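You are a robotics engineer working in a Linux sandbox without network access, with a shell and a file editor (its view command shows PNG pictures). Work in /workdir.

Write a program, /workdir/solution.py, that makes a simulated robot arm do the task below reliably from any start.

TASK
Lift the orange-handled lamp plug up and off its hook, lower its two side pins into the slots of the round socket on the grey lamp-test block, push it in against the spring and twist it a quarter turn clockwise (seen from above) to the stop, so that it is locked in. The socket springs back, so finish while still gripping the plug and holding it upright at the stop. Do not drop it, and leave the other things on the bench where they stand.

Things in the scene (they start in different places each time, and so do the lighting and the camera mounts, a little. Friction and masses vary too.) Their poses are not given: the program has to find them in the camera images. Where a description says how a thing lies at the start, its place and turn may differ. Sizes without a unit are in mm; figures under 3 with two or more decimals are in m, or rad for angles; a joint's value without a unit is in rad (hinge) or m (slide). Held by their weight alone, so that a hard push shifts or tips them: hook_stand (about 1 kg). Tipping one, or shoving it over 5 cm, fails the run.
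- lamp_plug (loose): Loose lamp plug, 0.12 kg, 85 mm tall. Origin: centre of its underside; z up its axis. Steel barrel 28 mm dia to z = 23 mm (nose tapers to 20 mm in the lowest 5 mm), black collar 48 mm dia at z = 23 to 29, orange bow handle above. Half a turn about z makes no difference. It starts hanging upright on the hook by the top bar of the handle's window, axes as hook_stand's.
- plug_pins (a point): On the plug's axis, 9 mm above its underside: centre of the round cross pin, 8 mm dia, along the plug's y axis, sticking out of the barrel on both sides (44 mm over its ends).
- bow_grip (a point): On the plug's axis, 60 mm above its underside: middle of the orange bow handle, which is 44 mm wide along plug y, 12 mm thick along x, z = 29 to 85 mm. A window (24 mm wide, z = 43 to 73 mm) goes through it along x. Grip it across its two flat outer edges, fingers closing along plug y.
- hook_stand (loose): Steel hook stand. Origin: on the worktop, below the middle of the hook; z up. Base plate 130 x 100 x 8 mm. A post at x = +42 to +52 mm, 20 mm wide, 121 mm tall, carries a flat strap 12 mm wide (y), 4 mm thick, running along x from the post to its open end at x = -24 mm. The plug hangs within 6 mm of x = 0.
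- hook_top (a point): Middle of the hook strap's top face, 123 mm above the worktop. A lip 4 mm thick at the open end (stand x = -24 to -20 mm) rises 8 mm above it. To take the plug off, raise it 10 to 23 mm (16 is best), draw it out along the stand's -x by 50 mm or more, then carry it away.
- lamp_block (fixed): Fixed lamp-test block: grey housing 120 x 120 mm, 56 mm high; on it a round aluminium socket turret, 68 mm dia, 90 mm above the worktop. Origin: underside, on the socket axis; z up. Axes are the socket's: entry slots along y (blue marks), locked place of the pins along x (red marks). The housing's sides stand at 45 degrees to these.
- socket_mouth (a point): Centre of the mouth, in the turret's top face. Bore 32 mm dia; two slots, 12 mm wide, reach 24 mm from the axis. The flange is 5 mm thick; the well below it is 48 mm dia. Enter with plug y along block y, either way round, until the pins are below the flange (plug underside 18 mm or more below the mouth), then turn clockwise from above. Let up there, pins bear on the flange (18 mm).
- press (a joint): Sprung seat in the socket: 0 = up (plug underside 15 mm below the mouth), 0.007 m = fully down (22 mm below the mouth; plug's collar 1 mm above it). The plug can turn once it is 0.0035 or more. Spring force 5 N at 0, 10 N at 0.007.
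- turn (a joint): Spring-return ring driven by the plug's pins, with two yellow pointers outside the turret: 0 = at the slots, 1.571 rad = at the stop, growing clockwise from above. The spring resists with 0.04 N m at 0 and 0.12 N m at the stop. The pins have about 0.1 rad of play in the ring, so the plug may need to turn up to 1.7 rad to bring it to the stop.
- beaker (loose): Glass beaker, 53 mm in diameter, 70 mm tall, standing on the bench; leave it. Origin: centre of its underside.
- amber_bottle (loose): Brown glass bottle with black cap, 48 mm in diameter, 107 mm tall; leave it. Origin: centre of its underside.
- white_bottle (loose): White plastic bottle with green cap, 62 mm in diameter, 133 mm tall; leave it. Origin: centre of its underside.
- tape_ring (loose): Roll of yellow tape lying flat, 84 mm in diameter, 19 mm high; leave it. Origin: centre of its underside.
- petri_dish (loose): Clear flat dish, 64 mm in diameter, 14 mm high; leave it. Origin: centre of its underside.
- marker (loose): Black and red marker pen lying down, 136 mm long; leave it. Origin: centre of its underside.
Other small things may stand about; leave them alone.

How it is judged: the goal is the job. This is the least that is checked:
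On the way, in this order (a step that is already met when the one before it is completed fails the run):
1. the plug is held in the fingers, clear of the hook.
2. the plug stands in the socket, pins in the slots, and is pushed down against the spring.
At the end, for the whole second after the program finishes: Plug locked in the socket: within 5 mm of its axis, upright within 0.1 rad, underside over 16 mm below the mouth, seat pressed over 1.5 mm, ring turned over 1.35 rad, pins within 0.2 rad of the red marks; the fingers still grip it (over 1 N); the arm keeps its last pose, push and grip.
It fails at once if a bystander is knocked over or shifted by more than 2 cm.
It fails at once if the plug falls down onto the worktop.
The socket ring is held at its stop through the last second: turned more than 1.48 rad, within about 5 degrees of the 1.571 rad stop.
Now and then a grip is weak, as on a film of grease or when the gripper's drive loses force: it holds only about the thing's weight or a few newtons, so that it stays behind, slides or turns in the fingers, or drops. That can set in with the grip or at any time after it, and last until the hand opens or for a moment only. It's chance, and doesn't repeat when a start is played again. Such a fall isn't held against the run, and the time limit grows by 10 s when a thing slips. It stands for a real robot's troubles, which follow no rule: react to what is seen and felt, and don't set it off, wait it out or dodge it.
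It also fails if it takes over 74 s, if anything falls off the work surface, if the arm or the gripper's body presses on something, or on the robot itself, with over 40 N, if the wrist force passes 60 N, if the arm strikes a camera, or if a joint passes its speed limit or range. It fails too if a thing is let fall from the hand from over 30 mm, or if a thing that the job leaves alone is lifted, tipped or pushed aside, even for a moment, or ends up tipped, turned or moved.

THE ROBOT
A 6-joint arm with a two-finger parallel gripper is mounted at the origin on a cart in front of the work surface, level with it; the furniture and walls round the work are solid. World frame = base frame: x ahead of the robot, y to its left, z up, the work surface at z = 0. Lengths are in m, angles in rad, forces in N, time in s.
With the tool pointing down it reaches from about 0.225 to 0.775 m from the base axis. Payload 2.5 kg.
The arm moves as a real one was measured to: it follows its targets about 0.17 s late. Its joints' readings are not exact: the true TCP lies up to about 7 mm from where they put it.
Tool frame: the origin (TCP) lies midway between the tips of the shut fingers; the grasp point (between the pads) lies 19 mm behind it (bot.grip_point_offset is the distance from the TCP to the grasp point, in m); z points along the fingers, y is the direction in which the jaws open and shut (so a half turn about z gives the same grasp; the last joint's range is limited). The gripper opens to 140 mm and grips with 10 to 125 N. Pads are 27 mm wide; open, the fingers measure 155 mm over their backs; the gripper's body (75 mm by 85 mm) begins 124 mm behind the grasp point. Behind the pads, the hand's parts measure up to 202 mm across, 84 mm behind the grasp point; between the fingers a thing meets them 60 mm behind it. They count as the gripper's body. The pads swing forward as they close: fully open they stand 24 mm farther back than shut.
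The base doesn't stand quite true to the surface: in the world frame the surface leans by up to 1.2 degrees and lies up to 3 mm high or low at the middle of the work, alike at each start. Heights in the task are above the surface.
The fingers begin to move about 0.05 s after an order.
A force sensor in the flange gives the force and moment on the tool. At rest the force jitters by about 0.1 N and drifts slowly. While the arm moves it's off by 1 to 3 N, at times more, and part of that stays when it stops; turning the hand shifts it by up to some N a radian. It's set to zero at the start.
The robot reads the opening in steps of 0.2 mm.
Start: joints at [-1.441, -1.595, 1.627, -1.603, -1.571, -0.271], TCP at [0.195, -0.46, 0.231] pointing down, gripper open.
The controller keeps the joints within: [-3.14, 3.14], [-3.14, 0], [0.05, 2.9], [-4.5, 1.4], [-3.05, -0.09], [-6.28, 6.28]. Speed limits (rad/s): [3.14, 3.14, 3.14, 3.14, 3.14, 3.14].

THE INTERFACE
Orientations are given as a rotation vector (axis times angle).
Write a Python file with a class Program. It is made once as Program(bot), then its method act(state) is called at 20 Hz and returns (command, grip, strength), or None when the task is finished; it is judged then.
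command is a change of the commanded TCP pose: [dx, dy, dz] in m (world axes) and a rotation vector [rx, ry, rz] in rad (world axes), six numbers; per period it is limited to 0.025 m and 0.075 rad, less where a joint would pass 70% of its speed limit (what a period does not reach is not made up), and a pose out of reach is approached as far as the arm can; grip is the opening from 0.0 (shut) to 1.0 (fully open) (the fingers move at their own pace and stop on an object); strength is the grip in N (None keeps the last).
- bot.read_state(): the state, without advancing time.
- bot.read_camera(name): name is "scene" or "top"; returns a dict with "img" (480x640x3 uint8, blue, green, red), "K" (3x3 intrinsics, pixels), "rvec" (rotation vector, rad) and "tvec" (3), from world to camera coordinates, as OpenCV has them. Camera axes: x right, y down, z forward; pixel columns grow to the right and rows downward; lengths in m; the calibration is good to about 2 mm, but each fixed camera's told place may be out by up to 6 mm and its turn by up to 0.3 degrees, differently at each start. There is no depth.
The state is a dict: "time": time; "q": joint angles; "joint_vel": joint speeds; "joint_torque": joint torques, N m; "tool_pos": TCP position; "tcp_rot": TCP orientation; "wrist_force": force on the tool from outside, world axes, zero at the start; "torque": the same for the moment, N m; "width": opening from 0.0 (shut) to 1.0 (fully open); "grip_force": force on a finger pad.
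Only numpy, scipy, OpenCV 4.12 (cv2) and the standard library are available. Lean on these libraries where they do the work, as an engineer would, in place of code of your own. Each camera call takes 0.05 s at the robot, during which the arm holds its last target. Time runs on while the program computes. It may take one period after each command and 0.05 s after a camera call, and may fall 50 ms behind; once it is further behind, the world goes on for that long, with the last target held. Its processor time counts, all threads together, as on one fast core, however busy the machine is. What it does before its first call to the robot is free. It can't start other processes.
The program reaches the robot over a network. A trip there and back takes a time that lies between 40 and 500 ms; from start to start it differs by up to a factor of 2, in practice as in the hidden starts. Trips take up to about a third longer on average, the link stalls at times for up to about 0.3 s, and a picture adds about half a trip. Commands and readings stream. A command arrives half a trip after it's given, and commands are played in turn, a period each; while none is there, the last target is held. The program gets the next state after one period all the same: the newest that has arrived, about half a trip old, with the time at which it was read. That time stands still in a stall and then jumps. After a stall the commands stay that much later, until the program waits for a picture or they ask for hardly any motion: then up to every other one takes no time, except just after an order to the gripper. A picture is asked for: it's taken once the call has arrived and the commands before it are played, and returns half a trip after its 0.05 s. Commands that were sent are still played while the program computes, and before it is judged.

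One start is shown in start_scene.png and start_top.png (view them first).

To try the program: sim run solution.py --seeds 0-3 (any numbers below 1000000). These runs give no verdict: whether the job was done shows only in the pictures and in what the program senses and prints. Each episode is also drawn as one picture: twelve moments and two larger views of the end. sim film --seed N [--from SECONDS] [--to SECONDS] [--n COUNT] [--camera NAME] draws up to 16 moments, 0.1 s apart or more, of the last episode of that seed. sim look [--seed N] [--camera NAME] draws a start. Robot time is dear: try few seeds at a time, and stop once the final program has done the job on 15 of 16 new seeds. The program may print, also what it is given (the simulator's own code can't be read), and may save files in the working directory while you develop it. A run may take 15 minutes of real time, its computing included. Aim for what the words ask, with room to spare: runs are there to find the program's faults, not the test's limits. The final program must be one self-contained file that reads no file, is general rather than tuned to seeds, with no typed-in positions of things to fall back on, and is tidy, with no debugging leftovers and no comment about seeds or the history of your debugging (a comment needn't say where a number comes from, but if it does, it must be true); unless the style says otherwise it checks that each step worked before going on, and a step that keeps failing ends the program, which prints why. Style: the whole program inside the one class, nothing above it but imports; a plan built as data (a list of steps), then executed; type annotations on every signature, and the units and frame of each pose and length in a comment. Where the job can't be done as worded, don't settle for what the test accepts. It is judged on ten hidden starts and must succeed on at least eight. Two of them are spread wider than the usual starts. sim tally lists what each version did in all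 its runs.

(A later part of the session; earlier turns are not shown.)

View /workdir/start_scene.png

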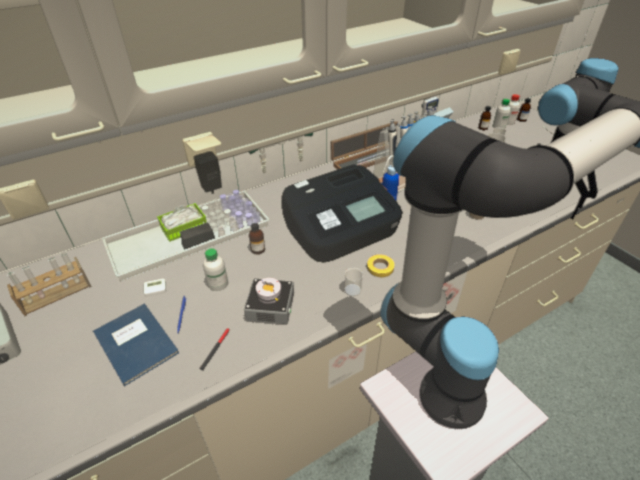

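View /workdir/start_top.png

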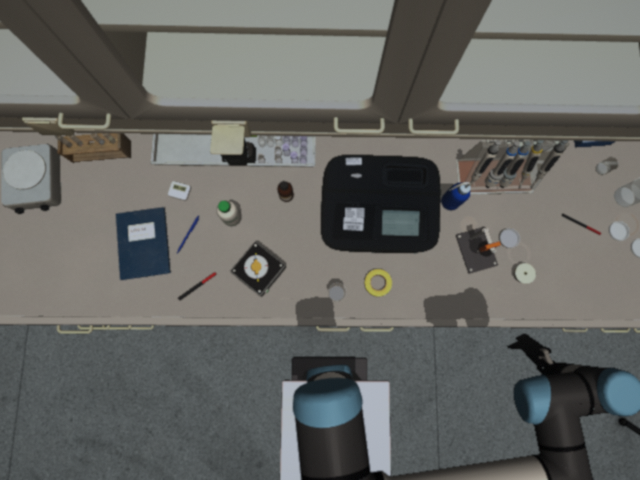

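```bash
cd /workdir; cat > dev/vis.py <<'E'
import cv2, numpy as np
from scipy.optimize import least_squares
from scipy.spatial.transform import Rotation
class V:
    SUB=6; BLUR=0.85
    COLOURS={'bench':(140,140,140),'housing':(105,110,105),'lid':(28,28,28),'screw':(170,170,170),'turret side':(130,130,130),'turret':(210,210,210),
      'seat':(55,150,195),'pointer':(20,160,200),'plate':(65,65,65),'post':(55,55,55),'strap':(165,165,165),'black':(22,22,22),'handle side':(20,60,135),'handle':(35,105,220),'steel':(120,120,120),'sill':(30,85,180)}
    @staticmethod
    def prism(side,top,outline,z):
        return side,top,np.vstack([np.c_[outline,np.full(len(outline),h)] for h in z])/1000
    @staticmethod
    def box(x0,x1,y0,y1): return np.array([[x0,y0],[x1,y0],[x1,y1],[x0,y1]],float)
    @staticmethod
    def ring(r,n=24,x=0,y=0):
        a=np.arange(n)*2*np.pi/n; return np.c_[x+r*np.cos(a),y+r*np.sin(a)]
    def __init__(s):
        P,B,C=s.prism,s.box,s.ring
        s.block=[P('housing','housing',C(84,4),(0,56)),P('lid','lid',C(80,4),(56,57)),
          *[P('screw','screw',C(3.5,8,x,y),(57,58)) for x,y in C(68.5,4)],
          P('turret side','turret',C(34),(57,90)),P('seat','seat',C(16),(90,90)),P('seat','seat',B(-6,6,-24,24),(90,90))]
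        s.stand=[P('plate','plate',B(-65,65,-50,50),(0,8)),*[P('screw','screw',C(3.5,8,x,y),(8,10)) for x,y in B(-54,54,-39,39)],P('post','strap',B(42,52,-10,10),(8,121))]
        s.strap=[P('post','strap',B(-24,52,-6,6),(119,123)),P('post','strap',B(-24,-20,-6,6),(123,131))]
        s.body=[P('steel','steel',C(14),(3,23)),P('black','black',C(24),(23,29)),P('handle side','sill',B(-6,6,-22,22),(29,43)),P('handle side','handle side',B(-6,6,-22,-12),(43,73)),P('handle side','handle side',B(-6,6,12,22),(43,73))]
        s.bar=[P('handle side','handle',B(-6,6,-22,22),(73,85))]
        s.pads=[P('black','black',B(-13.5,13.5,22,31),(52,120)),P('black','black',B(-13.5,13.5,-31,-22),(52,120))]
    @staticmethod
    def place(parts,pos,yaw,pitch=0):
        R=Rotation.from_euler('ZY',[yaw,pitch]).as_matrix(); return [(a,b,v@R.T+pos) for a,b,v in parts]
    @staticmethod
    def project(view,pts):
        q=(pts@cv2.Rodrigues(view['rvec'])[0].T+view['tvec'])@view['K'].T; return q[:,:2]/q[:,2:]
    @staticmethod
    def back(view,uv,z):
        R=cv2.Rodrigues(view['rvec'])[0]; o=-R.T@view['tvec']; d=R.T@np.linalg.solve(view['K'],[*uv,1]); return o+d*(z-o[2])/d[2]
    def window(s,view,parts,m):
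        uv=s.project(view,np.vstack([p[2] for p in parts])); lo=np.floor(uv.min(0)).astype(int)-m; hi=np.ceil(uv.max(0)).astype(int)+m+1
        return lo,hi-lo
    def crop(s,img,lo,size): return cv2.getRectSubPix(img,tuple(map(int,size)),tuple(lo+(size-1)/2)).astype('f4')
    def render(s,view,parts,lo,size,pal):
        names=list(s.COLOURS); lab=np.zeros(size[::-1]*s.SUB,np.uint8)
        for side,top,v in parts:
            uv=np.rint(((s.project(view,v)-lo+.5)*s.SUB-.5)*16).astype(np.int32)
            cv2.fillConvexPoly(lab,cv2.convexHull(uv),names.index(side),shift=4)
            cv2.fillConvexPoly(lab,uv[len(uv)//2:],names.index(top),shift=4)
        return np.dstack([cv2.GaussianBlur(cv2.resize(cv2.LUT(lab,np.pad(c,(0,256-len(c))).astype('u1')),tuple(size),interpolation=cv2.INTER_AREA).astype('f4'),(0,0),s.BLUR) for c in pal.T])
    def match(s,view,parts,reach):
        lo,size=s.window(view,parts,1)
        t=s.render(view,parts,lo,size,np.array(list(s.COLOURS.values())))
        r=cv2.matchTemplate(s.crop(view['img'],lo-reach,size+2*reach),t,cv2.TM_CCOEFF_NORMED)
        _,sc,_,at=cv2.minMaxLoc(r); return sc,np.array(at)-reach
    def warm(s,view):
        im=cv2.GaussianBlur(view['img'].astype('f4'),(0,0),1.5); w=im[...,2]-im[...,0]; w-=np.median(w)
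        pk=(w==cv2.dilate(w,np.ones((15,15))))&(w>25); v,u=np.nonzero(pk); o=np.argsort(-w[v,u]); return np.c_[u,v][o]
    def search(s,view,model,h,yaws):
        res=[]
        for uv in s.warm(view):
            p=s.back(view,uv,h)
            if not(.225<np.hypot(*p[:2])<.85 and p[0]>.3): continue
            r=[]
            for yaw in yaws:
                sc,sh=s.match(view,model([*p[:2],yaw]),4); r.append((sc,[*s.back(view,uv+sh,h)[:2],yaw]))
            res.append(max(r))
        return sorted(res)[::-1]
    def fit(s,view,model,x0,steps,region=None):
        parts=model(x0); lo,size=s.window(view,region or parts,3)
        used=sorted({0}|{list(s.COLOURS).index(n) for p in parts for n in p[:2]})
        pal=255*np.eye(len(s.COLOURS))[:,used]
        img=s.crop(view['img'],lo,size); keep=s.render(view,region or parts,lo,size,pal[:,:1])[...,0]<252
        obs=img[keep]; steps=np.array(steps)
        def res(u):
            cov=s.render(view,model(x0+u*steps),lo,size,pal)[keep]/255
            col=np.linalg.solve(cov.T@cov+1e-3*np.eye(len(used)),cov.T@obs); s.last=(img,keep,cov@col,col,used)
            return (cov@col-obs).ravel()
        I=np.eye(len(x0))
        r=least_squares(res,np.zeros(len(x0)),lambda u:np.array([res(u+e)-res(u-e) for e in I]).T/2,loss='soft_l1',f_scale=6,max_nfev=14,ftol=1e-4)
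        rr=res(r.x); return x0+r.x*steps,1-np.var(rr)/np.var(obs-obs.mean(0))
    def mblock(s,x): return s.place(s.block,[x[0],x[1],0],x[2])
    def mstand(s,x):
        d=np.r_[x[3:],0,0][:2]; a=[x[0],x[1],0]; b=[x[0]+d[0],x[1]+d[1],.05]
        return s.place(s.stand,a,x[2])+s.place(s.body,b,x[2])+s.place(s.strap,a,x[2])+s.place(s.bar,b,x[2])
    def dbg(s):
        img,keep,m,col,used=s.last; a=img.copy(); a[keep]=m; d=np.full_like(img,128); d[keep]+=2*(img[keep]-m)
        return np.vstack([cv2.resize(np.clip(i,0,255).astype('u1'),(220,220),interpolation=cv2.INTER_CUBIC) for i in (img,a,d)])
if __name__=='__main__':
    import pickle,time
    cv2.setNumThreads(1)
    v=V(); d=pickle.load(open('data/grab_0.pkl','rb')); D=[];E=[]
    for sd in range(24):
        view=dict(d['top'][0],img=cv2.imread(f'looks/top_{sd}.png')); t=time.process_time()
        b=v.search(view,v.mblock,.09,np.arange(0,np.pi,np.pi/12)); t1=time.process_time()
        xb,qb=v.fit(view,v.mblock,np.array(b[0][1]),[.001,.001,.02],v.mblock(b[0][1])[1:]); D.append(v.dbg()); t2=time.process_time()
        c=v.search(view,v.mstand,.135,np.arange(-np.pi,np.pi,np.pi/12)); t3=time.process_time()
        xs,qs=v.fit(view,v.mstand,np.r_[c[0][1],0,0],[.001,.001,.02,.001,.001]); E.append(v.dbg()); t4=time.process_time()
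        print(sd,len(b),np.round([k[0] for k in b[:2]],2),xb.round(3),round(qb,2),'|',np.round([k[0] for k in c[:2]],2),xs.round(4),round(qs,2),np.diff([t,t1,t2,t3,t4]).round(2))
    for n,X in(('m.png',D),('m2.png',E)): cv2.imwrite(n,np.vstack([np.hstack(X[i*8:i*8+8]) for i in range(3)]))
E
OMP_NUM_THREADS=1 OPENBLAS_NUM_THREADS=1 python3 dev/vis.py
```

View /workdir/m.png

View /workdir/m2.png

```text
0 9 [0.92 0.55] [0.535 0.173 1.219] 0.95 | [0.96 0.42] [ 0.5274 -0.4029 -0.2989 -0.001   0.0014] 0.94 [2.2  0.45 4.62 0.63]
1 8 [0.93 0.46] [0.511 0.228 1.686] 0.95 | [0.93 0.47] [ 0.4593 -0.3927 -0.5436 -0.0022  0.0033] 0.84 [1.91 0.38 3.78 0.62]
2 9 [0.88 0.53] [0.438 0.146 1.354] 0.91 | [0.85 0.85] [ 0.534  -0.3733 -0.3951 -0.0058  0.0017] 0.79 [2.06 0.29 4.18 1.06]
3 8 [0.95 0.54] [0.465 0.215 1.603] 0.97 | [0.88 0.43] [ 0.5518 -0.3704 -0.0147 -0.0115  0.006 ] 0.89 [1.93 0.36 3.83 1.11]
4 7 [0.92 0.37] [0.531 0.308 1.476] 0.96 | [0.93 0.51] [ 0.5374 -0.4504  0.0653 -0.0047  0.0025] 0.93 [1.78 0.41 4.3  0.61]
5 7 [0.93 0.32] [0.471 0.288 1.405] 0.97 | [0.87 0.48] [ 0.4438 -0.3219 -0.153  -0.0075  0.0037] 0.89 [1.59 0.31 4.16 1.  ]
6 7 [0.88 0.33] [0.626 0.294 1.798] 0.96 | [0.94 0.53] [ 0.4731 -0.4354 -0.2518 -0.0006  0.0025] 0.91 [1.72 0.4  3.32 0.56]
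7 7 [0.93 0.3 ] [0.499 0.321 1.433] 0.97 | [0.86 0.46] [ 0.4915 -0.2512  0.0321 -0.01    0.0063] 0.84 [1.56 0.39 3.36 0.92]
8 8 [0.9  0.39] [0.553 0.22  1.428] 0.97 | [0.95 0.47] [ 4.359e-01 -3.299e-01  2.828e-01 -2.000e-04  1.000e-03] 0.92 [1.91 0.28 4.62 0.72]
9 6 [0.92 0.39] [0.486 0.207 1.614] 0.95 | [0.92 0.48] [ 0.4716 -0.3891  0.0595 -0.0014  0.0018] 0.92 [1.3  0.51 3.5  0.75]
10 7 [0.97 0.32] [0.442 0.298 1.331] 0.98 | [0.89 0.38] [ 0.4694 -0.2058  0.2256 -0.0072 -0.    ] 0.8 [1.67 0.22 3.76 1.03]
11 9 [0.87 0.38] [0.596 0.201 1.557] 0.95 | [0.88 0.88] [ 0.3901 -0.3279 -0.2108 -0.0041  0.0015] 0.91 [2.18 0.3  4.87 0.6 ]
12 9 [0.96 0.34] [0.49  0.346 1.576] 0.96 | [0.87 0.86] [ 0.4558 -0.2544 -0.3916 -0.0044  0.0044] 0.87 [2.16 0.4  4.84 1.04]
13 7 [0.95 0.54] [0.535 0.165 1.887] 0.98 | [0.87 0.45] [ 0.4432 -0.2835 -0.16   -0.0048  0.0059] 0.85 [1.69 0.32 3.31 0.93]
14 7 [0.95 0.54] [0.477 0.251 1.915] 0.97 | [0.93 0.47] [ 0.4786 -0.3985 -0.7257 -0.0039  0.004 ] 0.9 [1.66 0.31 4.31 0.83]
15 6 [0.94 0.35] [0.514 0.284 1.821] 0.97 | [0.93 0.47] [ 0.4217 -0.3239 -0.2284 -0.0025  0.0015] 0.89 [1.5  0.39 3.07 0.7 ]
16 8 [0.92 0.31] [0.457 0.155 1.713] 0.96 | [0.89 0.46] [ 0.4961 -0.3242 -0.2397 -0.0026  0.0046] 0.89 [2.   0.46 4.45 0.83]
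17 6 [0.93 0.35] [0.524 0.198 1.658] 0.97 | [0.92 0.41] [ 0.4682 -0.4753 -0.5858 -0.0075  0.0038] 0.91 [1.46 0.29 2.16 0.99]
18 8 [0.94 0.51] [0.458 0.268 1.757] 0.94 | [0.91 0.44] [ 0.4436 -0.3373 -0.6466  0.001   0.0016] 0.92 [1.89 0.22 3.36 1.37]
19 5 [0.95 0.25] [0.528 0.219 1.67 ] 0.97 | [0.85 0.42] [ 5.218e-01 -3.410e-01 -2.427e-01  4.000e-04  2.800e-03] 0.88 [1.22 0.31 2.38 0.42]
20 11 [0.85 0.46] [0.57  0.281 1.431] 0.91 | [0.82 0.54] [ 0.5551 -0.3891 -0.1912 -0.0094 -0.0037] 0.78 [2.59 0.52 5.72 1.21]
21 6 [0.89 0.29] [0.575 0.216 1.657] 0.94 | [0.92 0.46] [ 5.048e-01 -3.983e-01 -4.682e-01 -5.000e-04  2.800e-03] 0.84 [1.53 0.55 3.29 0.94]
22 9 [0.94 0.38] [0.501 0.15  1.248] 0.96 | [0.91 0.89] [ 0.436  -0.4093  0.0143 -0.0051  0.0035] 0.89 [2.04 0.39 4.28 0.78]
23 8 [0.85 0.37] [0.453 0.264 1.883] 0.96 | [0.87 0.49] [ 0.5351 -0.3643 -0.4025 -0.0021  0.0021] 0.87 [1.86 0.41 4.04 0.89]
```

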